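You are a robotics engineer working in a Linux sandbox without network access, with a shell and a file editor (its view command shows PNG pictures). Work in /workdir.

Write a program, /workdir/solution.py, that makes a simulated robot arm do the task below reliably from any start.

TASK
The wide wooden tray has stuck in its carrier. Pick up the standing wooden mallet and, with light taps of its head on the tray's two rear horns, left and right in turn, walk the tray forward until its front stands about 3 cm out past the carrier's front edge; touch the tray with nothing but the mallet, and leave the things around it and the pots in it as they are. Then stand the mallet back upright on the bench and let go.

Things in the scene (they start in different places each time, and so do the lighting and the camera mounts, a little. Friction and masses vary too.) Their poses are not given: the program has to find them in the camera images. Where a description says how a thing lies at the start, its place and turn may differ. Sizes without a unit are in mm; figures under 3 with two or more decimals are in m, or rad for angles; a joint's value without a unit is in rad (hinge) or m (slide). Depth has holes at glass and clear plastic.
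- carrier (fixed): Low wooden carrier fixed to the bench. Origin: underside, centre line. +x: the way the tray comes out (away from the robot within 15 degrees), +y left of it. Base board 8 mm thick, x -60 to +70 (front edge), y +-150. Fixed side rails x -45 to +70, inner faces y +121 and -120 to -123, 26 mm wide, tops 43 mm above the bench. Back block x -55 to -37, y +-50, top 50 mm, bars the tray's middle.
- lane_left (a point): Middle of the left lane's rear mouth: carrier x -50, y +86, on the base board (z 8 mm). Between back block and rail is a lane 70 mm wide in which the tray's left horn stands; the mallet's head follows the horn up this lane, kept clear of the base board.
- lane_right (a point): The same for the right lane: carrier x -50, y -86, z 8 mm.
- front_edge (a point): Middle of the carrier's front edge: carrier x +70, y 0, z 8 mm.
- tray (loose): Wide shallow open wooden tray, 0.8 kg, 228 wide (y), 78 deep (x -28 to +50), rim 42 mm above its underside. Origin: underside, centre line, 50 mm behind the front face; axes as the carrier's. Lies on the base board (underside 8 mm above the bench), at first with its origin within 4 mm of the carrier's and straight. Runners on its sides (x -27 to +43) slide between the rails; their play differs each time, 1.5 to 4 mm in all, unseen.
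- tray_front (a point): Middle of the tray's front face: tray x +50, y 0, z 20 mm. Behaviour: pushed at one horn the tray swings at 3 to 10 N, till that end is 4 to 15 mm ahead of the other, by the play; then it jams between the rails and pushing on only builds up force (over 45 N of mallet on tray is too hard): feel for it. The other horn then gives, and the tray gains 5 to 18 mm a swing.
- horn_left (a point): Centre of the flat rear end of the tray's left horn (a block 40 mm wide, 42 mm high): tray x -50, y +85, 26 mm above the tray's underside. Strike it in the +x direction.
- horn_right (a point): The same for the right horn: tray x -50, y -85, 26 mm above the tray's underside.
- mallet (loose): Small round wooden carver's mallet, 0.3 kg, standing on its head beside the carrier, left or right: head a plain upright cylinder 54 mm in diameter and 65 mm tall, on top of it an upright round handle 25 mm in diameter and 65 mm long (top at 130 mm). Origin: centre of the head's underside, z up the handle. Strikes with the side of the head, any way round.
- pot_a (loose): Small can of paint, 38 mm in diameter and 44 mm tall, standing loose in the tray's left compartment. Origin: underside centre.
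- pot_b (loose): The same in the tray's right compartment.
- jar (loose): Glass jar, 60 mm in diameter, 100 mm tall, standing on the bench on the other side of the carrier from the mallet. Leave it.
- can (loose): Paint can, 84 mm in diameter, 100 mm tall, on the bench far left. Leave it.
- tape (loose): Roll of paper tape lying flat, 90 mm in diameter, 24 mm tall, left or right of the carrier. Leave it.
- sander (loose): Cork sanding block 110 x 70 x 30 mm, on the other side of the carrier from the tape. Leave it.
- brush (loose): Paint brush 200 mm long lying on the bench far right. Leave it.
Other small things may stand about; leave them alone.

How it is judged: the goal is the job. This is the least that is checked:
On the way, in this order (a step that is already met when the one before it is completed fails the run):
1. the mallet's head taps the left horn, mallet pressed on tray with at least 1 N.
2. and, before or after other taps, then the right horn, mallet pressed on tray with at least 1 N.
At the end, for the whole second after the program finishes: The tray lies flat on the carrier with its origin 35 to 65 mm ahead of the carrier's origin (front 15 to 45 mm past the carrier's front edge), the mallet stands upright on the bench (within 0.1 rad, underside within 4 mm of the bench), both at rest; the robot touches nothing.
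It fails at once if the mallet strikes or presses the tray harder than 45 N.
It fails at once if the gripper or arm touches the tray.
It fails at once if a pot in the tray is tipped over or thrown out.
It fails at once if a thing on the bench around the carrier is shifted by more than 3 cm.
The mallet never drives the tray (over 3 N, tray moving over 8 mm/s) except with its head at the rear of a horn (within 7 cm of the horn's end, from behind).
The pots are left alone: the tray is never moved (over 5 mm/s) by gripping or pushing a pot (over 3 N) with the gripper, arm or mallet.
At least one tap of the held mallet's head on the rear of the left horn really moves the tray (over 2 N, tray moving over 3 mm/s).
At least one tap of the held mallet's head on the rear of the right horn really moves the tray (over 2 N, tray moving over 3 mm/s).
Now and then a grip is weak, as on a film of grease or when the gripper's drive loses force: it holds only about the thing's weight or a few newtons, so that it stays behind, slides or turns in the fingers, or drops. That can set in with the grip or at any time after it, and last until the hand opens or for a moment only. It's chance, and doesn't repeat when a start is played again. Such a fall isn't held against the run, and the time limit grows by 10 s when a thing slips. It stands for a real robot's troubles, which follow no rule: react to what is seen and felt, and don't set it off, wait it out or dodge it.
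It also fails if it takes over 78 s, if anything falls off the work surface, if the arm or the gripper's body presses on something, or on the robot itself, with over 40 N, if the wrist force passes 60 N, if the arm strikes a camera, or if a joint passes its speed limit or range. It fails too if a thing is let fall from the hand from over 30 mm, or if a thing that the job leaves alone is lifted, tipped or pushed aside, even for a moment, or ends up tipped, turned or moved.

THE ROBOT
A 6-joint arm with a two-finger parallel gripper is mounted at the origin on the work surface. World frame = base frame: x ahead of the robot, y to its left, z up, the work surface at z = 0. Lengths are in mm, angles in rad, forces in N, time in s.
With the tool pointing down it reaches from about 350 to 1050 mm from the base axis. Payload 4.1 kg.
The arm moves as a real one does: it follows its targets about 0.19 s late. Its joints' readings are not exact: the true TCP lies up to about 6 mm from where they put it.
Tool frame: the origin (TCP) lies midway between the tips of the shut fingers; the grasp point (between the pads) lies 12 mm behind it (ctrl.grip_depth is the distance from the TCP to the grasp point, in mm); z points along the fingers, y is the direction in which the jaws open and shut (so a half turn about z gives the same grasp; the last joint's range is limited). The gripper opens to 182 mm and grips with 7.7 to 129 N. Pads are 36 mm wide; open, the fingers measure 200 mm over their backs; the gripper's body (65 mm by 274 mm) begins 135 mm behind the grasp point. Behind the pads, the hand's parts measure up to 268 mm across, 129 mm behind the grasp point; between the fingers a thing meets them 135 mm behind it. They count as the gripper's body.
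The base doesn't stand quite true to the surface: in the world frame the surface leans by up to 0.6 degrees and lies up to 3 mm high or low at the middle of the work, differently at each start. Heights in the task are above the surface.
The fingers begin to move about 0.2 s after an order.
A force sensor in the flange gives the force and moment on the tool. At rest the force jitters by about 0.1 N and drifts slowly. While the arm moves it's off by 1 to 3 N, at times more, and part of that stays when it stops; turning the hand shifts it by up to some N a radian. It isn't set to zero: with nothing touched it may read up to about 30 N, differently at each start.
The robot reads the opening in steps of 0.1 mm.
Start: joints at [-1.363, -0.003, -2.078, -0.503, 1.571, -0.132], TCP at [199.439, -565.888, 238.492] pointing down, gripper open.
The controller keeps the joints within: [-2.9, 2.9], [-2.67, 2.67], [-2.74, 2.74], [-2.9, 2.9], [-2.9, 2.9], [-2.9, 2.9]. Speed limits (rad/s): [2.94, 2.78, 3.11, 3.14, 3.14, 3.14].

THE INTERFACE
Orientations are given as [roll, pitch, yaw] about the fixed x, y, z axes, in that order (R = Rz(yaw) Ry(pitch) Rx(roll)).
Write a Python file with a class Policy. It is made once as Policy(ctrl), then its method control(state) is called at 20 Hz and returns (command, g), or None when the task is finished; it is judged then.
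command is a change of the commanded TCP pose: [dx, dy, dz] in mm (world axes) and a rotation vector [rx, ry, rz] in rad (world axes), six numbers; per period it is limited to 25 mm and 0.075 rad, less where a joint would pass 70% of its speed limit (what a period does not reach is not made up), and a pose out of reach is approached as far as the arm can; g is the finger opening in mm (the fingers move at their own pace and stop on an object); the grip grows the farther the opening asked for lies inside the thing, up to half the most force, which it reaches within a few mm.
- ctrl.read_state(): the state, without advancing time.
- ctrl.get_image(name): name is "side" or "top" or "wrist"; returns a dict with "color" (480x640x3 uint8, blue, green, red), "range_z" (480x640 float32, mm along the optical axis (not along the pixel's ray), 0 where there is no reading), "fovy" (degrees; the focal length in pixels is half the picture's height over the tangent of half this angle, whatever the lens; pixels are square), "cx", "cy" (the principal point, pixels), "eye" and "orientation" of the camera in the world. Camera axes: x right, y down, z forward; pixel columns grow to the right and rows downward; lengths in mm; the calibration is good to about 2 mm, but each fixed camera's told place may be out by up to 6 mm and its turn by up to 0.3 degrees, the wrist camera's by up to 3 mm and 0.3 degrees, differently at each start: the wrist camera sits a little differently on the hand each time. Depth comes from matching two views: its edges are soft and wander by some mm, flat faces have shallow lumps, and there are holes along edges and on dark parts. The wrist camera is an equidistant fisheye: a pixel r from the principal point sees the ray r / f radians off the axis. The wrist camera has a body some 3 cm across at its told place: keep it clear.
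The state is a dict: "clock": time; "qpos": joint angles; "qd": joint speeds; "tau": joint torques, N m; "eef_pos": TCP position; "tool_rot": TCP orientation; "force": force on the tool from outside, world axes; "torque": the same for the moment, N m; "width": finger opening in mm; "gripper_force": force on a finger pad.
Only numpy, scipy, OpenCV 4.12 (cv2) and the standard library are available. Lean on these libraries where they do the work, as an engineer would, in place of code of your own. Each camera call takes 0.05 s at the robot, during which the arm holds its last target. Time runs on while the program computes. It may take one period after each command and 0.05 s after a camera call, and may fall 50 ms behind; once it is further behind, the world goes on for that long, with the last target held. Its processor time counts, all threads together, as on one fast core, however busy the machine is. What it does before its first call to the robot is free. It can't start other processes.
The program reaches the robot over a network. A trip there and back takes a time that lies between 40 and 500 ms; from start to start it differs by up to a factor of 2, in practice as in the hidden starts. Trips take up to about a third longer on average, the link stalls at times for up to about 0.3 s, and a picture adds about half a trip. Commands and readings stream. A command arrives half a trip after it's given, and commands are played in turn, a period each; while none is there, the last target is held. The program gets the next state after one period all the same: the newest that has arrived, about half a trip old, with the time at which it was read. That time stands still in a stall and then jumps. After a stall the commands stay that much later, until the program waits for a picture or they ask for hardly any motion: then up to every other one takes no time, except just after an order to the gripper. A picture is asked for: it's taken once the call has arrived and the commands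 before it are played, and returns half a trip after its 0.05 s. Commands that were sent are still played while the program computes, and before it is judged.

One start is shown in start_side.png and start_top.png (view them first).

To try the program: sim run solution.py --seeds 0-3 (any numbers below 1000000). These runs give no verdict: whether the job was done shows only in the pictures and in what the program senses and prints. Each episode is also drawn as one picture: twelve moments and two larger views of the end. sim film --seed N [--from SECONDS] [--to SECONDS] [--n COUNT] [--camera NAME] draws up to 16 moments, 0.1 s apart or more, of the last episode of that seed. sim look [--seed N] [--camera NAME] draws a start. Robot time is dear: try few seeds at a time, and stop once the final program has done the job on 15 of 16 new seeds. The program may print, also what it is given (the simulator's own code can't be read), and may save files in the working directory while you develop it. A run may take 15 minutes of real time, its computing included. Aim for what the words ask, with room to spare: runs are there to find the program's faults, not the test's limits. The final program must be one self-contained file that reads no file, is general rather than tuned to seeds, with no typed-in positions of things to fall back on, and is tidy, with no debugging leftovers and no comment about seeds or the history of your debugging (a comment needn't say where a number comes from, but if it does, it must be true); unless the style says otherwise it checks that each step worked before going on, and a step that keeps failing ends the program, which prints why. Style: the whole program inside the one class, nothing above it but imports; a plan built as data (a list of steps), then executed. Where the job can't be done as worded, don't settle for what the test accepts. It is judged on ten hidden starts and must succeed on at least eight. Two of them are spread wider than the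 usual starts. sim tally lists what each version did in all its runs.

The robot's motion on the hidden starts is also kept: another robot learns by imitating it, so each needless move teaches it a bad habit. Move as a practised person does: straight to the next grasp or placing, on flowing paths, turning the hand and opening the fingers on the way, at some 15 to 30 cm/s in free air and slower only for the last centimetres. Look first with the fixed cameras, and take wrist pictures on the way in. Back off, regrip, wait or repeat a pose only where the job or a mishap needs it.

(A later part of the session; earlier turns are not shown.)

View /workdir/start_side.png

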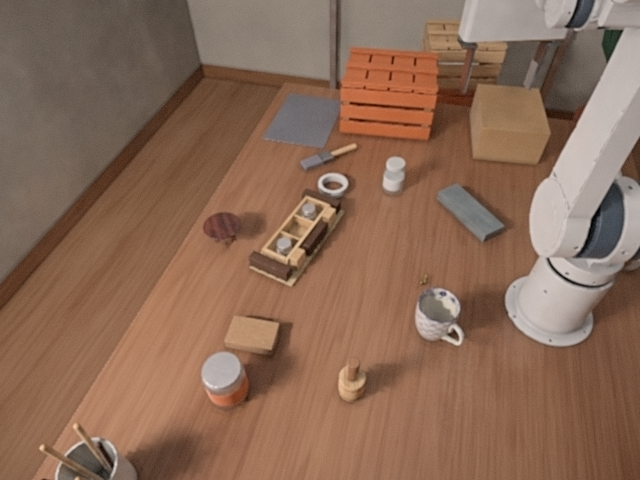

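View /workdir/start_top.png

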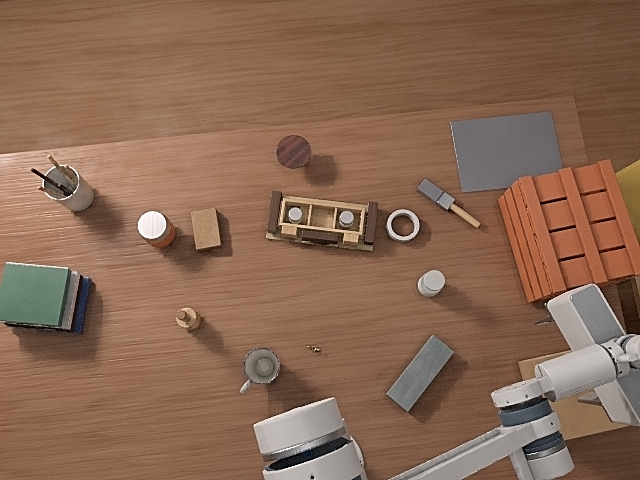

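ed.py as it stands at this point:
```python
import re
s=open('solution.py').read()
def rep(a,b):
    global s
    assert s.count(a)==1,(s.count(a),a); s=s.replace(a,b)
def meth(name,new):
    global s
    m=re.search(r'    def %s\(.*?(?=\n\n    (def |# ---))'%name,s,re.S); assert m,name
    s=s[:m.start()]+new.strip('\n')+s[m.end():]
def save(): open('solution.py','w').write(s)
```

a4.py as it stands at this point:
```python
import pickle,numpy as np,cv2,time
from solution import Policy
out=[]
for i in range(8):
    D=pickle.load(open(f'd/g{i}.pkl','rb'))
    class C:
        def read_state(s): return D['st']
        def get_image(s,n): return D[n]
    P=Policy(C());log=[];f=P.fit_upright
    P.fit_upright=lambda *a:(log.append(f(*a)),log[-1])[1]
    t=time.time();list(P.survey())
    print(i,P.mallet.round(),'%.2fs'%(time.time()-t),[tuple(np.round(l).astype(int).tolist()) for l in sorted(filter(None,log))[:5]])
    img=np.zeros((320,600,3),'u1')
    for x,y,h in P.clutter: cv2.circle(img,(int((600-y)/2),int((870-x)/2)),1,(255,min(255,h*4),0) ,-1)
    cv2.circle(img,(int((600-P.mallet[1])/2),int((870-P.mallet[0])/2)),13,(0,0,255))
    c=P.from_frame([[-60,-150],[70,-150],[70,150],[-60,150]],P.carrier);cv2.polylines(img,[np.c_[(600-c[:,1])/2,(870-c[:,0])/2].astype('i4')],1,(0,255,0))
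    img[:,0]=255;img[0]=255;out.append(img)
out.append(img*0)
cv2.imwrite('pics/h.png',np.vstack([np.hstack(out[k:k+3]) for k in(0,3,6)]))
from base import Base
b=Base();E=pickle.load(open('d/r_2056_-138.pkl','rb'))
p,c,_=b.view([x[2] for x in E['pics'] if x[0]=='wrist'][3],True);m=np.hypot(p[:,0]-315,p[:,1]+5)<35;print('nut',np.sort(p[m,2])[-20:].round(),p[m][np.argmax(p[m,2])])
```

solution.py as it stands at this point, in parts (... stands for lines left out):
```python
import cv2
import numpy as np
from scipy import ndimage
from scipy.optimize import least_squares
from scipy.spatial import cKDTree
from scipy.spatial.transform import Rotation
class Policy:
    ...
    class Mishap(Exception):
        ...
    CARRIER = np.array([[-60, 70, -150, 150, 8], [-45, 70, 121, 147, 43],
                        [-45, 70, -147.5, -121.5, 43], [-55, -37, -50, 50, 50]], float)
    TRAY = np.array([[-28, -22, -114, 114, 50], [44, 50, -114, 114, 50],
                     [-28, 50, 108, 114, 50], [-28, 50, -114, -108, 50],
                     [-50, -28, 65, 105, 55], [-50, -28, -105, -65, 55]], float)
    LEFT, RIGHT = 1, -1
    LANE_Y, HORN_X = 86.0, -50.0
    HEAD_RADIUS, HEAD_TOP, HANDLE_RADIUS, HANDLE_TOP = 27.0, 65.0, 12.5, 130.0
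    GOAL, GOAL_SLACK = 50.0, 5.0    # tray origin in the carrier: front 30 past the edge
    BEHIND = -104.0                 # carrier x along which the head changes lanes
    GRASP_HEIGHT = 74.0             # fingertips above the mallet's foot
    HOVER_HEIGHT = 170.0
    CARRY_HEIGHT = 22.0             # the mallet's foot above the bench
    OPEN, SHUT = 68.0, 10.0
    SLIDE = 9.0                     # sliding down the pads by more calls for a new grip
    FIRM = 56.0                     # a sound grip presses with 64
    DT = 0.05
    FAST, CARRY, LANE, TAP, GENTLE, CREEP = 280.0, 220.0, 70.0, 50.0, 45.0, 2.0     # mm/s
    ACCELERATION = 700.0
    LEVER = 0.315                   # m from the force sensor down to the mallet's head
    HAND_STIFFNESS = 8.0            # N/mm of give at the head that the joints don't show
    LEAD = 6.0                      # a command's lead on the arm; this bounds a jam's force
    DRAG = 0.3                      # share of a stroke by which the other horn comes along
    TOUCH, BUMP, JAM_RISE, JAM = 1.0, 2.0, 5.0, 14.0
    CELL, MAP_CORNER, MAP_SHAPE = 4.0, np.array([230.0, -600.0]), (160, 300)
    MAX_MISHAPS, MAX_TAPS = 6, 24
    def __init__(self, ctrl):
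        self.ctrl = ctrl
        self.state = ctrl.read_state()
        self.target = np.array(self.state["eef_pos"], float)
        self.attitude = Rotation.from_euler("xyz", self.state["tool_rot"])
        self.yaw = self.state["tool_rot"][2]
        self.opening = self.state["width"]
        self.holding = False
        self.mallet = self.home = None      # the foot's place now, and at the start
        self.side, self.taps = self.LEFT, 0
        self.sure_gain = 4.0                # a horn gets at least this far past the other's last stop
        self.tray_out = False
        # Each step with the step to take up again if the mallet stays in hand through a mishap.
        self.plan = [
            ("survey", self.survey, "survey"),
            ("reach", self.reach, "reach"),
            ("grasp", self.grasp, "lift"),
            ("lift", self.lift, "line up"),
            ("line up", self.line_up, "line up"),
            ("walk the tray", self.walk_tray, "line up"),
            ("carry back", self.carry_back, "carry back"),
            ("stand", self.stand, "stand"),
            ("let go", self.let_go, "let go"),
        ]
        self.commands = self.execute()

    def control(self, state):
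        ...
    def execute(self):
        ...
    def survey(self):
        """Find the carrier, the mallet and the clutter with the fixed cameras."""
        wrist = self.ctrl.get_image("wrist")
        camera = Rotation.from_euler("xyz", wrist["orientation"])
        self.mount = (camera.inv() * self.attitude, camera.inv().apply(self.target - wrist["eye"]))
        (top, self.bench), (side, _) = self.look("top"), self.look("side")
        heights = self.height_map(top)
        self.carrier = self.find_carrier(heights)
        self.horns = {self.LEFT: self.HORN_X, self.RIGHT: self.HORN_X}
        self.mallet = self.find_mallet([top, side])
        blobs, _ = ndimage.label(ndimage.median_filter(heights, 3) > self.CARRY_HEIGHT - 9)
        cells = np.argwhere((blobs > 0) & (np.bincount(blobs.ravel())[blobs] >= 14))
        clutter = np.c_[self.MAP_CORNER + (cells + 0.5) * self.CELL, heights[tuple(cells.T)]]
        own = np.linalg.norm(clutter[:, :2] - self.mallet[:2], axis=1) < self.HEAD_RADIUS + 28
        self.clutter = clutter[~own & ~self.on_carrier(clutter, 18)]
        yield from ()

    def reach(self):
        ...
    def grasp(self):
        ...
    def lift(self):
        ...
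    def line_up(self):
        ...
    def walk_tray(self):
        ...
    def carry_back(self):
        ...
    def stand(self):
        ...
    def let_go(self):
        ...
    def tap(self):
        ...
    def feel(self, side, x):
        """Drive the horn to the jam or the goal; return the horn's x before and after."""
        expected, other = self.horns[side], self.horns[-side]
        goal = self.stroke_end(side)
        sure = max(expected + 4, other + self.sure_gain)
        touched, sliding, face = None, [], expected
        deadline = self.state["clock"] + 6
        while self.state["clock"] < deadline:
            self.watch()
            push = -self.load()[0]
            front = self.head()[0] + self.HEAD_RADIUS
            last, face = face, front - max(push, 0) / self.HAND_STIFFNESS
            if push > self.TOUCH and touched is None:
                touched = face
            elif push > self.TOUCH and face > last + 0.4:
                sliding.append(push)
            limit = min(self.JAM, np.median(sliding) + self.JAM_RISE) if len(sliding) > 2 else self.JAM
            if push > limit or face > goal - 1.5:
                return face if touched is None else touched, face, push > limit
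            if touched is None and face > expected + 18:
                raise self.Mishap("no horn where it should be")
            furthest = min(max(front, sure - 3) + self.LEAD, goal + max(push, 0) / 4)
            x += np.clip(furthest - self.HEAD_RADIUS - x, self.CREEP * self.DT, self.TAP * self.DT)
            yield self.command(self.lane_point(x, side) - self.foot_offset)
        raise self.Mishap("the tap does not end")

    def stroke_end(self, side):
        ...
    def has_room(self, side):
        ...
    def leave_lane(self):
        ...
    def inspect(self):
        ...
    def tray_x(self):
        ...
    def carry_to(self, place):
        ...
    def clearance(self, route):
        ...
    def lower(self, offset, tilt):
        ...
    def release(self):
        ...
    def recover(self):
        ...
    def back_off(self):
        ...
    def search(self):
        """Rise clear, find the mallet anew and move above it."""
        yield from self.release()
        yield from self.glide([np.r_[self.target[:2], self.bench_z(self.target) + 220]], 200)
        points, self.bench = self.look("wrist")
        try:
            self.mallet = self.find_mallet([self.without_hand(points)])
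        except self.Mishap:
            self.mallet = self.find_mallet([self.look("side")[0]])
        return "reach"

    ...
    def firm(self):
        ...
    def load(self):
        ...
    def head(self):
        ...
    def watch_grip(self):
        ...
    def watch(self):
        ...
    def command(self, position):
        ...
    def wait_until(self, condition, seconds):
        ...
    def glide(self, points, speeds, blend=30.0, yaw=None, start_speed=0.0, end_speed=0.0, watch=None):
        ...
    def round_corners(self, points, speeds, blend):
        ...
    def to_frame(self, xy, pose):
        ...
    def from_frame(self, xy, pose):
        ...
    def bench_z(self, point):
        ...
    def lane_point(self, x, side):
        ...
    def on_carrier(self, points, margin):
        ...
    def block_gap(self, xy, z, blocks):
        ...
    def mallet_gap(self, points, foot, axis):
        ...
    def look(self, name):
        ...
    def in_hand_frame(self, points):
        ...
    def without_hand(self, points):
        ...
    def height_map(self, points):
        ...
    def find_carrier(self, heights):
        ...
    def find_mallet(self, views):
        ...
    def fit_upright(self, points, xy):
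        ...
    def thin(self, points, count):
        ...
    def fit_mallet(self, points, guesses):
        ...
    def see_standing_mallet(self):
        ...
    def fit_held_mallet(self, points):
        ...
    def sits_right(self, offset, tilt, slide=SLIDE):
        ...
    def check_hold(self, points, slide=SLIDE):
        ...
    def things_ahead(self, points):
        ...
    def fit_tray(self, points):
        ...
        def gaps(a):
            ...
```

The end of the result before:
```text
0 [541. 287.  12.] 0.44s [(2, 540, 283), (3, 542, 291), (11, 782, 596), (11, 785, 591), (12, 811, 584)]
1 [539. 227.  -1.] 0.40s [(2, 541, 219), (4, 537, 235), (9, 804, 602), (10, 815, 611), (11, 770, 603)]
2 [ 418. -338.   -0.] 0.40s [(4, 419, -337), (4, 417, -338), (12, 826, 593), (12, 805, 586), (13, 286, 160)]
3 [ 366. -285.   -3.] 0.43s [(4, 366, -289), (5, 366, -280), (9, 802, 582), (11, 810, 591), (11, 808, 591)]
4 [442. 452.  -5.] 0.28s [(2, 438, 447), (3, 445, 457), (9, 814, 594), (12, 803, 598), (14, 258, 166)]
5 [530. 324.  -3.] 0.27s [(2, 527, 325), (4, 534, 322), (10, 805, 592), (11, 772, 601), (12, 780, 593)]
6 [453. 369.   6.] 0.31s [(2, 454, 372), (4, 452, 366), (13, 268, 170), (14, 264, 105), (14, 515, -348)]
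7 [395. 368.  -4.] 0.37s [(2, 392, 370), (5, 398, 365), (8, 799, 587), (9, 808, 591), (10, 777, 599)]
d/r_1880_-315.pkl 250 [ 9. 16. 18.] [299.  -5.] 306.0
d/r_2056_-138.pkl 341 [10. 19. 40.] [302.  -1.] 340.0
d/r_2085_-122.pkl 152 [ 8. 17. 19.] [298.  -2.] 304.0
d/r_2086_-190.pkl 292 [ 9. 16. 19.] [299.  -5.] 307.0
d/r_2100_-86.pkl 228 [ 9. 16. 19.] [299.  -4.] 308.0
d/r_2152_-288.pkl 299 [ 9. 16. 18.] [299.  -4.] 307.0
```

```bash
cd /workdir; cat > e6.py <<'E'
from ed import *
a=s.index("        self.ctrl = ctrl\n");b=s.index("        # Each step with")
s=s[:a]+'''        self.ctrl = ctrl
        self.state = ctrl.read_state()
        # What is commanded.
        self.target = np.array(self.state["eef_pos"], float)
        self.attitude = Rotation.from_euler("xyz", self.state["tool_rot"])
        self.yaw = self.state["tool_rot"][2]
        self.opening = self.state["width"]
        # What has been seen.
        self.mount = self.hand_seen = None  # the hand in the wrist camera, and in its last picture
        self.bench = self.carrier = None    # plane z = ax + by + c; pose (x, y, turn)
        self.clutter = self.ahead = None    # things on the bench, and in the tray's way
        self.mallet = self.home = None      # where the foot stood last, and at the start
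        self.horns = {self.LEFT: self.HORN_X, self.RIGHT: self.HORN_X}      # rear ends, carrier x
        # The grip.
        self.holding = False
        self.foot_offset = self.rest_torque = self.weights = None
        # The tapping.
        self.side, self.taps, self.tray_out = self.LEFT, 0, False
        self.sure_gain = 4.0                # a horn gets at least this far past the other's last stop

'''+s[b:]
rep('''        self.horns = {self.LEFT: self.HORN_X, self.RIGHT: self.HORN_X}
        self.mallet''','''        self.mallet''')
rep("# Each step with the step to take up again if the mallet stays in hand through a mishap.","# Name, action, and the step to resume at if a mishap leaves the mallet well in hand.")
rep('"""Rise clear, find the mallet anew and move above it."""','"""Let go, rise clear and find the mallet anew."""')
rep('''"""Drive the horn to the jam or the goal; return the horn's x before and after."""''','''"""Drive the horn to the jam or the goal; return its x before and after, and if it jammed."""''')
save()
E
python3 e6.py; cat > chk.py <<'E'
Logged=Policy
class Policy(Logged):
    def let_go(s):
        yield from Logged.let_go(s)
        a=s.pics[1][2]['color'];b=s.ctrl.get_image('top')['color']
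        d=cv2.absdiff(cv2.GaussianBlur(a,(0,0),.8),cv2.GaussianBlur(b,(0,0),.8))
        cv2.imwrite('pics/diff_%.0f.png'%(s.pics[1][2]['eye'][0]*10),np.hstack([b[110:420,60:560],np.clip(d[110:420,60:560].astype(int)*5,0,255).astype('u1')]))
        s.look('side')
E
python3 dev.py chk.py; sim run run.py --seeds 100-105 | grep -v "held\|stand \["; cat solution.py
```

```text
seed 100: stopped at 0.48 s: the program stopped with an error, or used up its computing time (0.48 s)
  peaks (forces smoothed over 0.04 s; joint_speed as a share of its limit): {'wrist_N': 0.03, 'joint_speed': 0.0}
  printed:
    Traceback (most recent call last):
      File "/workdir/run.py", line 673, in control
        r=Core.control(s,st)
      File "/workdir/run.py", line 78, in control
        return next(self.commands, None)
      File "/workdir/run.py", line 90, in execute
        yield from step()
      File "/workdir/run.py", line 669, in g
        s.tag=n; s.ev.setdefault(n,s.state['clock']); yield from f()
                                                      ^^^^^^^^^^^^^^
      File "/workdir/run.py", line 117, in survey
        self.clutter = clutter[~own & ~self.on_carrier(clutter, 18)]
                                       ~~~~~~~~~~~~~~~^^^^^^^^^^^^^
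      File "/workdir/run.py", line 469, in on_carrier
        front = max(70, self.tray_x() + 60)
                        ~~~~~~~~~~~^^
      File "/workdir/run.py", line 268, in tray_x
        return (self.horns[self.LEFT] + self.horns[self.RIGHT]) / 2 - self.HORN_X
                ^^^^^^^^^^
    AttributeError: 'Policy' object has no attribute 'horns'
seed 101: stopped at 0.69 s: the program stopped with an error, or used up its computing time (0.69 s)
  peaks (forces smoothed over 0.04 s; joint_speed as a share of its limit): {'wrist_N': 0.02, 'joint_speed': 0.0}
  printed:
    Traceback (most recent call last):
      File "/workdir/run.py", line 673, in control
        r=Core.control(s,st)
      File "/workdir/run.py", line 78, in control
        return next(self.commands, None)
      File "/workdir/run.py", line 90, in execute
        yield from step()
      File "/workdir/run.py", line 669, in g
        s.tag=n; s.ev.setdefault(n,s.state['clock']); yield from f()
                                                      ^^^^^^^^^^^^^^
      File "/workdir/run.py", line 117, in survey
        self.clutter = clutter[~own & ~self.on_carrier(clutter, 18)]
                                       ~~~~~~~~~~~~~~~^^^^^^^^^^^^^
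      File "/workdir/run.py", line 469, in on_carrier
        front = max(70, self.tray_x() + 60)
                        ~~~~~~~~~~~^^
      File "/workdir/run.py", line 268, in tray_x
        return (self.horns[self.LEFT] + self.horns[self.RIGHT]) / 2 - self.HORN_X
                ^^^^^^^^^^
    AttributeError: 'Policy' object has no attribute 'horns'
seed 102: stopped at 0.53 s: the program stopped with an error, or used up its computing time (0.53 s)
  peaks (forces smoothed over 0.04 s; joint_speed as a share of its limit): {'wrist_N': 0.03, 'joint_speed': 0.0}
  printed:
    Traceback (most recent call last):
      File "/workdir/run.py", line 673, in control
        r=Core.control(s,st)
      File "/workdir/run.py", line 78, in control
        return next(self.commands, None)
      File "/workdir/run.py", line 90, in execute
        yield from step()
      File "/workdir/run.py", line 669, in g
        s.tag=n; s.ev.setdefault(n,s.state['clock']); yield from f()
                                                      ^^^^^^^^^^^^^^
      File "/workdir/run.py", line 117, in survey
        self.clutter = clutter[~own & ~self.on_carrier(clutter, 18)]
                                       ~~~~~~~~~~~~~~~^^^^^^^^^^^^^
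      File "/workdir/run.py", line 469, in on_carrier
        front = max(70, self.tray_x() + 60)
                        ~~~~~~~~~~~^^
      File "/workdir/run.py", line 268, in tray_x
        return (self.horns[self.LEFT] + self.horns[self.RIGHT]) / 2 - self.HORN_X
                ^^^^^^^^^^
    AttributeError: 'Policy' object has no attribute 'horns'
seed 103: stopped at 0.46 s: the program stopped with an error, or used up its computing time (0.46 s)
  peaks (forces smoothed over 0.04 s; joint_speed as a share of its limit): {'wrist_N': 0.03, 'joint_speed': 0.0}
  printed:
    Traceback (most recent call last):
      File "/workdir/run.py", line 673, in control
        r=Core.control(s,st)
      File "/workdir/run.py", line 78, in control
        return next(self.commands, None)
      File "/workdir/run.py", line 90, in execute
        yield from step()
      File "/workdir/run.py", line 669, in g
        s.tag=n; s.ev.setdefault(n,s.state['clock']); yield from f()
                                                      ^^^^^^^^^^^^^^
      File "/workdir/run.py", line 117, in survey
        self.clutter = clutter[~own & ~self.on_carrier(clutter, 18)]
                                       ~~~~~~~~~~~~~~~^^^^^^^^^^^^^
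      File "/workdir/run.py", line 469, in on_carrier
        front = max(70, self.tray_x() + 60)
                        ~~~~~~~~~~~^^
      File "/workdir/run.py", line 268, in tray_x
        return (self.horns[self.LEFT] + self.horns[self.RIGHT]) / 2 - self.HORN_X
                ^^^^^^^^^^
    AttributeError: 'Policy' object has no attribute 'horns'
seed 104: stopped at 0.58 s: the program stopped with an error, or used up its computing time (0.58 s)
  peaks (forces smoothed over 0.04 s; joint_speed as a share of its limit): {'wrist_N': 0.02, 'joint_speed': 0.0}
  printed:
    Traceback (most recent call last):
      File "/workdir/run.py", line 673, in control
        r=Core.control(s,st)
      File "/workdir/run.py", line 78, in control
        return next(self.commands, None)
      File "/workdir/run.py", line 90, in execute
        yield from step()
      File "/workdir/run.py", line 669, in g
        s.tag=n; s.ev.setdefault(n,s.state['clock']); yield from f()
                                                      ^^^^^^^^^^^^^^
      File "/workdir/run.py", line 117, in survey
        self.clutter = clutter[~own & ~self.on_carrier(clutter, 18)]
                                       ~~~~~~~~~~~~~~~^^^^^^^^^^^^^
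      File "/workdir/run.py", line 469, in on_carrier
        front = max(70, self.tray_x() + 60)
                        ~~~~~~~~~~~^^
      File "/workdir/run.py", line 268, in tray_x
        return (self.horns[self.LEFT] + self.horns[self.RIGHT]) / 2 - self.HORN_X
                ^^^^^^^^^^
    AttributeError: 'Policy' object has no attribute 'horns'
seed 105: stopped at 0.52 s: the program stopped with an error, or used up its computing time (0.52 s)
  peaks (forces smoothed over 0.04 s; joint_speed as a share of its limit): {'wrist_N': 0.04, 'joint_speed': 0.0}
  printed:
    Traceback (most recent call last):
      File "/workdir/run.py", line 673, in control
        r=Core.control(s,st)
      File "/workdir/run.py", line 78, in control
        return next(self.commands, None)
      File "/workdir/run.py", line 90, in execute
        yield from step()
      File "/workdir/run.py", line 669, in g
        s.tag=n; s.ev.setdefault(n,s.state['clock']); yield from f()
                                                      ^^^^^^^^^^^^^^
      File "/workdir/run.py", line 117, in survey
        self.clutter = clutter[~own & ~self.on_carrier(clutter, 18)]
                                       ~~~~~~~~~~~~~~~^^^^^^^^^^^^^
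      File "/workdir/run.py", line 469, in on_carrier
        front = max(70, self.tray_x() + 60)
                        ~~~~~~~~~~~^^
      File "/workdir/run.py", line 268, in tray_x
        return (self.horns[self.LEFT] + self.horns[self.RIGHT]) / 2 - self.HORN_X
                ^^^^^^^^^^
    AttributeError: 'Policy' object has no attribute 'horns'
6 run
import cv2
import numpy as np
from scipy import ndimage
from scipy.optimize import least_squares
from scipy.spatial import cKDTree
from scipy.spatial.transform import Rotation


class Policy:
    """Walks the stuck tray out of its carrier with alternating mallet taps.

    The mallet is held from above by its handle, with the jaws closing along the
    direction of the taps. Lengths are in mm, forces in N, angles in rad.
    """

    class Mishap(Exception):
        """A step's check failed."""

    # Blocks as (x from, x to, y from, y to, top above the bench), each in its own frame.
    CARRIER = np.array([[-60, 70, -150, 150, 8], [-45, 70, 121, 147, 43],
                        [-45, 70, -147.5, -121.5, 43], [-55, -37, -50, 50, 50]], float)
    TRAY = np.array([[-28, -22, -114, 114, 50], [44, 50, -114, 114, 50],
                     [-28, 50, 108, 114, 50], [-28, 50, -114, -108, 50],
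                     [-50, -28, 65, 105, 55], [-50, -28, -105, -65, 55]], float)
    LEFT, RIGHT = 1, -1
    LANE_Y, HORN_X = 86.0, -50.0
    HEAD_RADIUS, HEAD_TOP, HANDLE_RADIUS, HANDLE_TOP = 27.0, 65.0, 12.5, 130.0

    GOAL, GOAL_SLACK = 50.0, 5.0    # tray origin in the carrier: front 30 past the edge
    BEHIND = -104.0                 # carrier x along which the head changes lanes
    GRASP_HEIGHT = 74.0             # fingertips above the mallet's foot
    HOVER_HEIGHT = 170.0
    CARRY_HEIGHT = 22.0             # the mallet's foot above the bench
    OPEN, SHUT = 68.0, 10.0
    SLIDE = 9.0                     # sliding down the pads by more calls for a new grip
    FIRM = 56.0                     # a sound grip presses with 64

    DT = 0.05
    FAST, CARRY, LANE, TAP, GENTLE, CREEP = 280.0, 220.0, 70.0, 50.0, 45.0, 2.0     # mm/s
    ACCELERATION = 700.0
    LEVER = 0.315                   # m from the force sensor down to the mallet's head
    HAND_STIFFNESS = 8.0            # N/mm of give at the head that the joints don't show
    LEAD = 6.0                      # a command's lead on the arm; this bounds a jam's force
    DRAG = 0.3                      # share of a stroke by which the other horn comes along
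    TOUCH, BUMP, JAM_RISE, JAM = 1.0, 2.0, 5.0, 14.0

    CELL, MAP_CORNER, MAP_SHAPE = 4.0, np.array([230.0, -600.0]), (160, 300)
    MAX_MISHAPS, MAX_TAPS = 6, 24

    def __init__(self, ctrl):
        self.ctrl = ctrl
        self.state = ctrl.read_state()
        self.target = np.array(self.state["eef_pos"], float)
        self.attitude = Rotation.from_euler("xyz", self.state["tool_rot"])
        self.yaw = self.state["tool_rot"][2]
        self.opening = self.state["width"]
        self.holding = False
        self.mallet = self.home = None      # the foot's place now, and at the start
        self.side, self.taps = self.LEFT, 0
        self.sure_gain = 4.0                # a horn gets at least this far past the other's last stop
        self.tray_out = False
        # Name, action, and the step to resume at if a mishap leaves the mallet well in hand.
        self.plan = [
            ("survey", self.survey, "survey"),
            ("reach", self.reach, "reach"),
            ("grasp", self.grasp, "lift"),
            ("lift", self.lift, "line up"),
            ("line up", self.line_up, "line up"),
            ("walk the tray", self.walk_tray, "line up"),
            ("carry back", self.carry_back, "carry back"),
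            ("stand", self.stand, "stand"),
            ("let go", self.let_go, "let go"),
        ]
        self.commands = self.execute()

    def control(self, state):
        self.state = state
        return next(self.commands, None)

    def execute(self):
        names = [name for name, _, _ in self.plan]
        index, mishaps, upset = 0, 0, False
        while index < len(self.plan):
            name, step, resume = self.plan[index]
            try:
                if upset:
                    index = names.index((yield from self.recover()) or resume)
                    upset = False
                else:
                    yield from step()
                    index += 1
            except self.Mishap as why:
                mishaps, upset = mishaps + 1, True
                print(f"{self.state['clock']:.1f} s, {name}: {why}")
                if mishaps > self.MAX_MISHAPS:
                    print(f"Giving up: '{name}' keeps failing ({why}).")
                    return
        short = "" if self.tray_x() > self.GOAL - self.GOAL_SLACK else " (a thing ahead bars the rest)"
        print(f"The mallet stands. After {self.taps} taps the tray's front is "
              f"{self.tray_x() - 20:.0f} mm past the carrier's edge{short}.")

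    # ---------------------------------------------------------------- steps

    def survey(self):
        """Find the carrier, the mallet and the clutter with the fixed cameras."""
        wrist = self.ctrl.get_image("wrist")
        camera = Rotation.from_euler("xyz", wrist["orientation"])
        self.mount = (camera.inv() * self.attitude, camera.inv().apply(self.target - wrist["eye"]))
        (top, self.bench), (side, _) = self.look("top"), self.look("side")
        heights = self.height_map(top)
        self.carrier = self.find_carrier(heights)
        self.mallet = self.find_mallet([top, side])
        blobs, _ = ndimage.label(ndimage.median_filter(heights, 3) > self.CARRY_HEIGHT - 9)
        cells = np.argwhere((blobs > 0) & (np.bincount(blobs.ravel())[blobs] >= 14))
        clutter = np.c_[self.MAP_CORNER + (cells + 0.5) * self.CELL, heights[tuple(cells.T)]]
        own = np.linalg.norm(clutter[:, :2] - self.mallet[:2], axis=1) < self.HEAD_RADIUS + 28
        self.clutter = clutter[~own & ~self.on_carrier(clutter, 18)]
        yield from ()

    def reach(self):
        """Swing over to above the mallet, turning the hand and setting the fingers."""
        self.opening = self.OPEN
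        hover = self.mallet + [0, 0, self.HOVER_HEIGHT]
        points = [hover + [0, 0, 35], hover]
        middle = (self.target + points[0]) / 2
        if np.hypot(*middle[:2]) < 400 < np.linalg.norm(hover - self.target):
            middle[:2] *= 450 / np.hypot(*middle[:2])
            points.insert(0, middle)
        yield from self.glide(points, self.FAST, blend=250, yaw=self.carrier[2] - np.pi / 2)

    def grasp(self):
        """Refine the mallet's place with the wrist camera and close on the handle."""
        foot, axis = self.see_standing_mallet()
        if self.home is None:
            shift = foot[:2] - self.mallet[:2]
            self.carrier[:2] += shift
            self.clutter[:, :2] += shift
            self.home = foot
        self.mallet = foot
        grip = np.r_[(foot + axis * 100)[:2], foot[2] + self.GRASP_HEIGHT]
        drop = max(self.target[2] - grip[2], 0)
        yield from self.glide([grip + [0, 0, drop * share] for share in (0.6, 0.12, 0)], [160, 160, self.GENTLE])
        self.rest_torque = np.array(self.state["torque"])
        self.opening = self.SHUT
        yield from self.wait_until(lambda: self.firm() or self.state["width"] < 20, 2.0)
        self.foot_offset, self.weights = np.array([0, 0, -self.GRASP_HEIGHT]), []
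        self.holding = True
        if not self.firm():
            raise self.Mishap("no firm grip on the handle")

    def lift(self):
        rise = self.mallet[2] + self.CARRY_HEIGHT + self.GRASP_HEIGHT - self.target[2]
        yield from self.glide([self.target + [0, 0, rise]], 100, watch=self.watch_grip)
        self.check_hold(self.look("wrist")[0], slide=5)

    def line_up(self):
        """Bring the head behind the next lane and measure carrier, tray and mallet together."""
< truncated lines 297-533 >
...l(self, condition, seconds):
        for _ in range(round(seconds / self.DT)):
            if condition():
                return
            yield self.command(self.target)

    def glide(self, points, speeds, blend=30.0, yaw=None, start_speed=0.0, end_speed=0.0, watch=None):
        """Move the TCP past the points on one rounded path, each leg under its speed limit."""
        path, limit = self.round_corners([self.target, *points], np.broadcast_to(speeds, len(points)), blend)
        if len(path) < 3:
            yield self.command(points[-1])
            return
        legs = np.diff(path, axis=0)
        steps = np.linalg.norm(legs, axis=1)
        bend = np.linalg.norm(np.diff(legs / steps[:, None], axis=0), axis=1) / steps[1:]
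        limit[1:-1] = np.minimum(limit[1:-1], np.sqrt(self.ACCELERATION / (bend + 1e-9)))
        limit[0], limit[-1] = start_speed, end_speed
        gain = 2 * self.ACCELERATION * np.r_[0, np.cumsum(steps)]
        rising = np.minimum.accumulate(limit ** 2 - gain) + gain
        falling = np.minimum.accumulate((limit ** 2 + gain)[::-1])[::-1] - gain
        speed = np.sqrt(np.maximum(np.minimum(rising, falling), 0))
        times = np.r_[0, np.cumsum(2 * steps / (speed[1:] + speed[:-1]))]
        first_yaw, turn = self.yaw, 0.0 if yaw is None else yaw - self.yaw
        for share in np.linspace(0, 1, int(np.ceil(times[-1] / self.DT)) + 1)[1:]:
            if watch:
                watch()
            self.yaw = first_yaw + turn * share ** 2 * (3 - 2 * share)
            yield self.command(np.array([np.interp(share * times[-1], times, c) for c in path.T]))

    def round_corners(self, points, speeds, blend):
        """Sample a polyline with its corners cut by parabolas; return samples and speed limits."""
        knots = [np.r_[points[0], speeds[0]]]
        for point, speed in zip(points[1:], speeds):
            if np.linalg.norm(point - knots[-1][:3]) > 1:
                knots.append(np.r_[point, speed])
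        if len(knots) < 2:
            return np.array(points[-1:]), None
        knots = np.array(knots)
        legs = np.diff(knots[:, :3], axis=0)
        lengths = np.linalg.norm(legs, axis=1)
        room = lengths / 2
        room[[0, -1]] = lengths[[0, -1]] * 0.9
        samples = [np.r_[knots[0, :3], knots[1, 3]]]
        t = np.linspace(0, 1, 60)[:, None]
        for i, corner in enumerate(knots[1:-1]):
            before = corner - np.r_[legs[i] / lengths[i] * min(blend, room[i]), 0]
            after = np.r_[corner[:3] + legs[i + 1] / lengths[i + 1] * min(blend, room[i + 1]), knots[i + 2, 3]]
            middle = np.r_[corner[:3], (before[3] + after[3]) / 2]
            samples.extend((1 - t) ** 2 * before + 2 * t * (1 - t) * middle + t ** 2 * after)
        samples = np.array(samples + [knots[-1]])
        along = np.r_[0, np.cumsum(np.linalg.norm(np.diff(samples[:, :3], axis=0), axis=1))]
        even = np.linspace(0, along[-1], int(np.clip(along[-1], 5, 200)))
        samples = np.column_stack([np.interp(even, along, c) for c in samples.T])
        return samples[:, :3], samples[:, 3]

    # ------------------------------------------------------------- geometry

    def to_frame(self, xy, pose):
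        c, s = np.cos(pose[2]), np.sin(pose[2])
        return (xy - pose[:2]) @ np.array([[c, -s], [s, c]])

    def from_frame(self, xy, pose):
        c, s = np.cos(pose[2]), np.sin(pose[2])
        return np.asarray(xy) @ np.array([[c, s], [-s, c]]) + pose[:2]

    def bench_z(self, point):
        return point[:2] @ self.bench[:2] + self.bench[2]

    def lane_point(self, x, side):
        """Where the mallet's foot rides at carrier x in a lane."""
        xy = self.from_frame([x, side * self.LANE_Y], self.carrier)
        return np.r_[xy, self.bench_z(xy) + self.CARRY_HEIGHT]

    def on_carrier(self, points, margin):
        x, y = self.to_frame(points[:, :2], self.carrier).T
        front = max(70, self.tray_x() + 60)
        return (x > -60 - margin) & (x < front + margin) & (np.abs(y) < 150 + margin)

    def block_gap(self, xy, z, blocks):
        """Signed distance from points to the nearest of some blocks."""
        x, y = xy[:, :1], xy[:, 1:]
        gaps = np.array([np.maximum(blocks[:, 0] - x, x - blocks[:, 1]),
                         np.maximum(blocks[:, 2] - y, y - blocks[:, 3]), z[:, None] - blocks[:, 4]])
        return (np.linalg.norm(np.maximum(gaps, 0), axis=0) + np.minimum(gaps.max(axis=0), 0)).min(axis=1)

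    def mallet_gap(self, points, foot, axis):
        """Signed distance from points to the mallet's surface."""
        along = (points - foot) @ axis
        across = np.linalg.norm(points - foot - along[:, None] * axis, axis=1)
        gaps = np.array([[across - self.HEAD_RADIUS, across - self.HANDLE_RADIUS],
                         [np.maximum(along - self.HEAD_TOP, -along), np.maximum(along - self.HANDLE_TOP, -along)]])
        return (np.linalg.norm(np.maximum(gaps, 0), axis=0) + np.minimum(gaps.max(axis=0), 0)).min(axis=0)

    # --------------------------------------------------------------- seeing

    def look(self, name):
        """Take a picture; return its points as rows (x, y, z, height above the bench) and the bench plane."""
        image = self.ctrl.get_image(name)
        self.state = self.ctrl.read_state()
        stride = 2 if name == "wrist" else 1
        v, u = np.array(np.nonzero(image["range_z"][::stride, ::stride])) * stride
        ray = np.c_[u - image["cx"], v - image["cy"]] * np.tan(np.radians(image["fovy"]) / 2) / 240
        camera = Rotation.from_euler("xyz", image["orientation"])
        if name == "wrist":
            angle = np.hypot(*ray.T)[:, None] + 1e-9
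            ray *= np.tan(angle) / angle
            self.hand_seen = (image["eye"] + camera.apply(self.mount[1]), camera * self.mount[0])
        points = (np.c_[ray, np.ones(len(u))] * image["range_z"][v, u, None]) @ camera.as_matrix().T + image["eye"]
        low = points[::13]
        low = low[(np.abs(low[:, 2]) < 35) & (np.abs(low[:, 0] - 540) < 310) & (np.abs(low[:, 1]) < 650)]
        if len(low) < 100:
            raise self.Mishap(f"the {name} camera does not see the bench")
        design, plane = np.c_[low[:, :2], np.ones(len(low))], np.array([0, 0, np.median(low[:, 2])])
        for band in (12, 7, 5, 4):
            near = np.abs(low[:, 2] - design @ plane) < band
            plane = np.linalg.lstsq(design[near], low[near, 2], rcond=None)[0]
        return np.c_[points, points[:, 2] - points[:, :2] @ plane[:2] - plane[2]], plane

    def in_hand_frame(self, points):
        tcp, attitude = self.hand_seen
        return (points[:, :3] - tcp) @ attitude.as_matrix()

    def without_hand(self, points):
        x, y, z = self.in_hand_frame(points).T
        fingers = (np.abs(x) < 30) & (np.abs(y) > self.state["width"] / 2 - 6) & (z < 5)
        return points[~fingers & (z > -85)]

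    def height_map(self, points):
        cell = np.floor((points[:, :2] - self.MAP_CORNER) / self.CELL).astype(int)
        keep = np.all((cell >= 0) & (cell < self.MAP_SHAPE), axis=1) & (points[:, 3] < 210)
        heights = np.full(self.MAP_SHAPE, -np.inf)
        np.maximum.at(heights, tuple(cell[keep].T), points[keep, 3])
        gap, nearest = ndimage.distance_transform_edt(np.isinf(heights), return_indices=True)
        return np.where(gap < 5, heights[tuple(nearest)], 0).astype(np.float32)

    def find_carrier(self, heights):
        """Match the carrier's relief, with the tray at home in it, to a height map."""
        half = np.array([32, 46])
        grid = np.stack(np.mgrid[-half[0]:half[0] + 1, -half[1]:half[1] + 1], -1) * self.CELL
        blocks = np.r_[self.CARRIER, self.TRAY, [[-28, 50, -114, 114, 35]]]
        heights, matches = np.clip(heights, 0, 55), []
        for turn in np.radians(np.arange(-26, 27, 2)):
            x, y = np.moveaxis(self.to_frame(grid, np.array([0, 0, turn])), -1, 0)
            relief = np.max([top * ((x > x0) & (x < x1) & (y > y0) & (y < y1))
                             for x0, x1, y0, y1, top in blocks], axis=0).astype(np.float32)
            score = cv2.matchTemplate(heights, cv2.GaussianBlur(relief, (0, 0), 1), cv2.TM_CCOEFF_NORMED)
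            _, peak, _, (column, row) = cv2.minMaxLoc(score)
            matches.append((peak, *(self.MAP_CORNER + (half + [row, column] + 0.5) * self.CELL), turn))
        peak, *pose = max(matches)
        if peak < 0.6:
            raise self.Mishap("the carrier is not to be seen")
        return np.array(pose)

    def find_mallet(self, views):
        """Pick the tall thing whose shape is most like the standing mallet's."""
        heights = np.max([self.height_map(view) for view in views], axis=0)
        labels, count = ndimage.label((heights > 88) & (heights < 150))
        tall = [view[(view[:, 3] > 58) & (view[:, 3] < 200)][:, [0, 1, 3]] for view in views]
        found = []
        for cell in ndimage.center_of_mass(labels > 0, labels, range(1, count + 1)):
            xy = self.MAP_CORNER + (np.array(cell) + 0.5) * self.CELL
            fits = np.array([fit for points in tall if (fit := self.fit_upright(points, xy))])
            if len(fits):
                found.append((0.7 * fits[:, 0].min() + 0.3 * fits[:, 0].max(), *fits[:, 1:].mean(axis=0)))
        if not found or min(found)[0] > 7.5:
            raise self.Mishap("no standing mallet is to be seen")
        xy = np.array(min(found)[1:])
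        return np.r_[xy, self.bench_z(xy)]

    def fit_upright(self, points, xy):
        """Fit a standing mallet near xy; return (misfit, x, y), or None if too little is seen."""
        points = points[np.hypot(*(points[:, :2] - xy).T) < 48]
        if len(points) < 40:
            return None
        misfit = abs(np.percentile(points[:, 2], 98) - self.HANDLE_TOP) / 5
        misfit += 10 * max(np.mean(points[:, 2] > 88) - 0.5, 0)     # most of what shows is the head
        if misfit > 8:
            return misfit + 10, *xy
        points, up = self.thin(points, 250), np.array([0, 0, 1.0])
        fit = least_squares(lambda a: self.mallet_gap(points, np.r_[a, 0], up), xy,
                            loss="soft_l1", f_scale=3, max_nfev=12)
        return misfit + np.minimum(np.abs(fit.fun), 15).mean(), *fit.x

    def thin(self, points, count):
        return points[np.linspace(0, len(points) - 1, min(count, len(points))).astype(int)]

    def fit_mallet(self, points, guesses):
        """Fit foot and axis, starting from the best guess; also tell whether the fit is good."""
        if len(points) < 80:
            return guesses[0][:3], np.array([0, 0, 1.0]), False
        points = self.thin(points, 450)
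        axis = lambda a: np.r_[a[3:], 100] / np.linalg.norm(np.r_[a[3:], 100])
        gaps = lambda a: self.mallet_gap(points, a[:3], axis(a))
        start = min(guesses, key=lambda a: np.minimum(np.abs(gaps(a)), 10).mean())
        fit = least_squares(gaps, start, loss="soft_l1", f_scale=1.5, ftol=1e-4, max_nfev=25)
        return fit.x[:3], axis(fit.x), np.mean(np.abs(fit.fun) < 2.5) > 0.7

    def see_standing_mallet(self):
        points, self.bench = self.look("wrist")
        points = self.without_hand(points[np.hypot(*(points[:, :2] - self.mallet[:2]).T) < 52])
        points = points[(points[:, 3] > 58) | ((points[:, 3] > 12) & ~self.on_carrier(points, 14))]
        top = points[points[:, 3] > 110]
        centre = top[:, :2].mean(axis=0) if len(top) else self.mallet[:2]
        foot, axis, seen = self.fit_mallet(points[:, :3], [np.r_[xy, self.bench_z(xy), 0, 0]
                                                           for xy in (self.mallet[:2], centre)])
        if not seen or axis[2] < np.cos(0.35):
            raise self.Mishap("the mallet does not stand where it was expected")
        return foot, axis

    def fit_held_mallet(self, points):
        """The held mallet's foot relative to the TCP, its tilt, and whether it was seen."""
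        tcp = self.hand_seen[0]
        points = points[(np.hypot(*(points[:, :2] - tcp[:2]).T) < 65) & (points[:, 3] > 10)]
        points = points[(points[:, 3] > 58) | ~self.on_carrier(points, 10)]
        x, y, z = self.in_hand_frame(points).T
        clear_of_fingers = (np.abs(y) < 8) | (z > 5) | ((x > 22) & (np.abs(y) < 30))
        points = points[clear_of_fingers & (z > -75), :3] - tcp
        guesses = [np.array([0, 0, -self.GRASP_HEIGHT - slid, 0, 0]) for slid in (0, 10, 20, -8)]
        offset, axis, seen = self.fit_mallet(points, guesses)
        return offset, np.arccos(axis[2]), seen

    def sits_right(self, offset, tilt, slide=SLIDE):
        return offset[2] > -self.GRASP_HEIGHT - slide and np.hypot(*offset[:2]) < 10 and tilt < 0.07

    def check_hold(self, points, slide=SLIDE):
        offset, tilt, seen = self.fit_held_mallet(points)
        if not (seen and self.sits_right(offset, tilt, slide)):
            raise self.Mishap("the mallet has slipped in the fingers")
        self.foot_offset = offset

    def things_ahead(self, points):
        """Carrier (x, y) of whatever stands in the tray's way, without stray depth points."""
        xy = self.to_frame(points[points[:, 3] > 11, :2], self.carrier)
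        xy = xy[(xy[:, 0] > 80) & (xy[:, 0] < 150) & (np.abs(xy[:, 1]) < 119)]
        return xy[cKDTree(xy).query_ball_point(xy, 5, return_length=True) >= 8] if len(xy) else xy

    def fit_tray(self, points):
        """Measure both horns, and the carrier's pose too as long as no tap has been made."""
        points = points[(points[:, 3] > 25) & (points[:, 3] < 60)]
        points = points[self.on_carrier(points, 15)]
        points = self.thin(points[np.hypot(*(points[:, :2] - self.hand_seen[0][:2]).T) > 38], 800)
        if len(points) < 200:
            raise self.Mishap("the tray is not to be seen")

        def gaps(a):
            xy = self.to_frame(points[:, :2], self.carrier + a[:3] * [1, 1, 0.01])
            in_tray = self.to_frame(xy, np.array([a[3], 0, a[4] * 0.01]))
            return np.minimum(self.block_gap(xy, points[:, 3], self.CARRIER),
                              self.block_gap(in_tray, points[:, 3], self.TRAY))

        skew = (self.horns[self.RIGHT] - self.horns[self.LEFT]) / (2 * self.LANE_Y)
        shifts, slides = ((0,), (0, -4, 4, 8, 14)) if self.taps else ((-8, 0, 8), (0,))
        guesses = [np.array([dx, dy, 0, self.tray_x() + slide, skew * 100])
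                   for dx in shifts for dy in shifts for slide in slides]
        start = min(guesses, key=lambda a: np.minimum(np.abs(gaps(a)), 6).mean())
        fit = least_squares(gaps, start, loss="cauchy", f_scale=2, ftol=1e-4, max_nfev=30)
        if np.median(np.abs(fit.fun)) > 2.2:
            raise self.Mishap("the tray's place is unclear")
        if not self.taps:
            self.carrier = self.carrier + fit.x[:3] * [1, 1, 0.01]
        self.horns = {side: self.HORN_X + fit.x[3] - side * self.LANE_Y * fit.x[4] * 0.01
                      for side in (self.LEFT, self.RIGHT)}
```

```bash
cd /workdir; python3 - <<'E'
src=open('e6.py').read()
new=src.split("s=s[:a]+'''")[1].split("'''+s[b:]")[0]
s=open('solution.py').read()
a=s.index("        self.ctrl = ctrl\n");b=s.index("        # Name, action")
open('solution.py','w').write(s[:a]+new+s[b:])
E
python3 a4.py | head -2 && python3 dev.py chk.py && sim run run.py --seeds 100-105 | grep -v "held\|stand \["
```

```text
0 [541. 287.  12.] 0.34s [(2, 540, 283), (3, 542, 291), (11, 782, 596), (11, 785, 591), (12, 811, 584)]
1 [539. 227.  -1.] 0.30s [(2, 541, 219), (4, 537, 235), (9, 804, 602), (10, 815, 611), (11, 770, 603)]
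seed 100: ran (28.02 s, 0.28 s of it while the program computed)
  peaks (forces smoothed over 0.04 s; joint_speed as a share of its limit): {'wrist_N': 15.76, 'joint_speed': 0.3}
  printed:
      tray 0.0 -> 3.3 [-46.2 -47.2] [ 0.327 -5.902  0.015]
      7.5-8.4 side 1 exp -46.2 touch -44.9 end -36.1 jam 1 F 7.8
      9.9-11.0 side -1 exp -47.2 touch -43.8 end -25.4 jam 1 F 9.3
      12.8-13.9 side 1 exp -36.1 touch -32.2 end -13.2 jam 1 F 10.0
      16.1-17.3 side -1 exp -25.4 touch -19.7 end 1.2 jam 1 F 7.3
      19.8-20.4 side 1 exp -13.2 touch -8.4 end -5.5 jam 0 F 1.5
      tray 47.9 -> 48.9 [-4.8  2.7] [0. 0. 0.]
    The mallet stands. After 5 taps the tray's front is 29 mm past the carrier's edge.
    {'survey': 0.0, 'reach': 0.5, 'grasp': 2.6, 'lift': 4.3, 'line up': 4.9, 'walk the tray': 7.1, 'carry back': 21.7, 'stand': 23.8, 'let go': 24.8} carrier [ 6.3859e+02  3.2800e+01 -2.3000e-01] home [ 385. -190.   -1.]
    r_2333_-313
seed 101: ran (27.27 s, 0.16 s of it while the program computed)
  peaks (forces smoothed over 0.04 s; joint_speed as a share of its limit): {'wrist_N': 10.8, 'joint_speed': 0.25}
  printed:
      tray 0.0 -> -3.8 [-54.  -53.6] [-2.106 -5.152 -0.029]
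      8.5-9.9 side 1 exp -54.0 touch -49.6 end -41.1 jam 1 F 7.9
      11.3-12.8 side -1 exp -53.6 touch -48.6 end -25.3 jam 1 F 6.9
      14.5-15.8 side 1 exp -41.1 touch -77.7 end -10.2 jam 1 F 6.6
      18.0-19.3 side -1 exp -25.3 touch -17.2 end 6.2 jam 0 F 1.6
      tray 48.0 -> 48.7 [-9.3  6.8] [0. 0. 0.]
    The mallet stands. After 4 taps the tray's front is 29 mm past the carrier's edge.
    {'survey': 0.0, 'reach': 0.6, 'grasp': 4.3, 'lift': 6.1, 'line up': 6.8, 'walk the tray': 8.2, 'carry back': 20.9, 'stand': 22.8, 'let go': 23.9} carrier [ 5.4827e+02 -5.6200e+00  4.0000e-02] home [395. 252.  -5.]
    r_1969_-102
seed 102: ran (24.74 s, 0.22 s of it while the program computed)
  peaks (forces smoothed over 0.04 s; joint_speed as a share of its limit): {'wrist_N': 22.19, 'joint_speed': 0.27}
  printed:
      tray 0.0 -> 0.3 [-50.3 -49.1] [ 3.740e+00 -9.297e+00 -5.000e-03]
      8.1-9.1 side 1 exp -50.3 touch -48.7 end -38.1 jam 1 F 8.1
      10.6-12.0 side -1 exp -49.1 touch -47.5 end -24.1 jam 1 F 17.3
      13.8-15.0 side 1 exp -38.1 touch -28.6 end -10.8 jam 1 F 8.1
      17.2-18.5 side -1 exp -24.1 touch -22.2 end 6.5 jam 0 F 4.2
      tray 47.9 -> 47.6 [-11.4   6.7] [0. 0. 0.]
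    20.0 s, walk the tray: the mallet has slipped in the fingers
    The mallet stands. After 4 taps the tray's front is 28 mm past the carrier's edge.
    {'survey': 0.0, 'reach': 0.5, 'grasp': 2.5, 'lift': 4.3, 'line up': 5.0, 'walk the tray': 7.7, 'let go': 22.0} carrier [ 5.4216e+02  3.7320e+01 -1.1000e-01] home [ 473. -293.   -7.]
    r_2066_-370
seed 103: ran (30.91 s, 0.2 s of it while the program computed)
  peaks (forces smoothed over 0.04 s; joint_speed as a share of its limit): {'wrist_N': 20.66, 'joint_speed': 0.23}
  printed:
      tray 0.0 -> 1.4 [-49.  -48.2] [-1.0934e+01  6.5040e+00  1.0000e-03]
      10.1-10.9 side 1 exp -49.0 touch -48.7 end -39.5 jam 1 F 9.2
      12.4-13.5 side -1 exp -48.2 touch -46.1 end -27.7 jam 1 F 9.6
      15.3-16.4 side 1 exp -39.5 touch -35.1 end -16.1 jam 1 F 9.8
      18.5-19.9 side -1 exp -27.7 touch -23.6 end -1.9 jam 1 F 10.8
      22.3-23.0 side 1 exp -16.1 touch -13.3 end -2.2 jam 0 F 2.1
      tray 48.0 -> 49.4 [ 0.5 -1.6] [0. 0. 0.]
    The mallet stands. After 5 taps the tray's front is 29 mm past the carrier's edge.
    {'survey': 0.0, 'reach': 0.4, 'grasp': 4.5, 'lift': 6.4, 'line up': 7.0, 'walk the tray': 9.6, 'carry back': 24.4, 'stand': 26.8, 'let go': 27.8} carrier [ 5.0105e+02 -1.5593e+02  1.8000e-01] home [485. 336.  -3.]
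    r_2106_-191
seed 104: ran (29.42 s, 0.3 s of it while the program computed)
  peaks (forces smoothed over 0.04 s; joint_speed as a share of its limit): {'wrist_N': 16.58, 'joint_speed': 0.27}
  printed:
      tray 0.0 -> -1.8 [-52.2 -51.3] [-8.8   -1.252 -0.022]
      8.9-9.8 side 1 exp -52.2 touch -51.4 end -44.1 jam 1 F 9.0
      11.2-12.3 side -1 exp -51.3 touch -51.4 end -33.3 jam 1 F 7.9
      14.0-15.1 side 1 exp -44.1 touch -42.1 end -22.6 jam 1 F 10.1
      17.0-18.2 side -1 exp -33.3 touch -30.2 end -11.0 jam 1 F 7.1
      20.4-22.0 side 1 exp -22.6 touch -18.2 end 5.3 jam 1 F 8.3
      tray 47.2 -> 51.1 [ 8.5 -6.2] [0. 0. 0.]
    The mallet stands. After 5 taps the tray's front is 31 mm past the carrier's edge.
    {'survey': 0.0, 'reach': 0.5, 'grasp': 4.5, 'lift': 6.1, 'line up': 6.8, 'walk the tray': 8.6, 'carry back': 23.5, 'stand': 25.1, 'let go': 26.2} carrier [ 6.1286e+02 -6.7580e+01 -2.0000e-01] home [450. 289.   1.]
    r_2385_-221
seed 105: ran (27.21 s, 0.2 s of it while the program computed)
  peaks (forces smoothed over 0.04 s; joint_speed as a share of its limit): {'wrist_N': 11.04, 'joint_speed': 0.26}
  printed:
      tray 0.0 -> -2.0 [-53.2 -50.8] [ -5.774 -10.752   0.033]
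      7.8-8.6 side 1 exp -53.2 touch -49.9 end -43.9 jam 1 F 8.5
      10.0-11.1 side -1 exp -50.8 touch -48.6 end -32.6 jam 1 F 8.2
      12.8-14.3 side 1 exp -43.9 touch -36.1 end -18.5 jam 1 F 8.1
      16.2-17.3 side -1 exp -32.6 touch -24.6 end -6.3 jam 1 F 6.7
      19.7-20.6 side 1 exp -18.5 touch -13.1 end 2.5 jam 0 F 1.6
      tray 48.1 -> 50.2 [ 3.6 -3.3] [0. 0. 0.]
    The mallet stands. After 5 taps the tray's front is 30 mm past the carrier's edge.
    {'survey': 0.0, 'reach': 0.5, 'grasp': 4.2, 'lift': 5.8, 'line up': 6.4, 'walk the tray': 7.4, 'carry back': 22.2, 'stand': 23.1, 'let go': 24.1} carrier [602.66  45.72  -0.  ] home [441. 240.   4.]
    r_2099_-6
seed 100 drawn, picture: /workdir/pics/film_42_100.png
seed 101 drawn, picture: /workdir/pics/film_42_101.png
seed 102 drawn, picture: /workdir/pics/film_42_102.png
seed 103 drawn, picture: /workdir/pics/film_42_103.png
seed 104 drawn, picture: /workdir/pics/film_42_104.png
seed 105 drawn, picture: /workdir/pics/film_42_105.png
6 run
```

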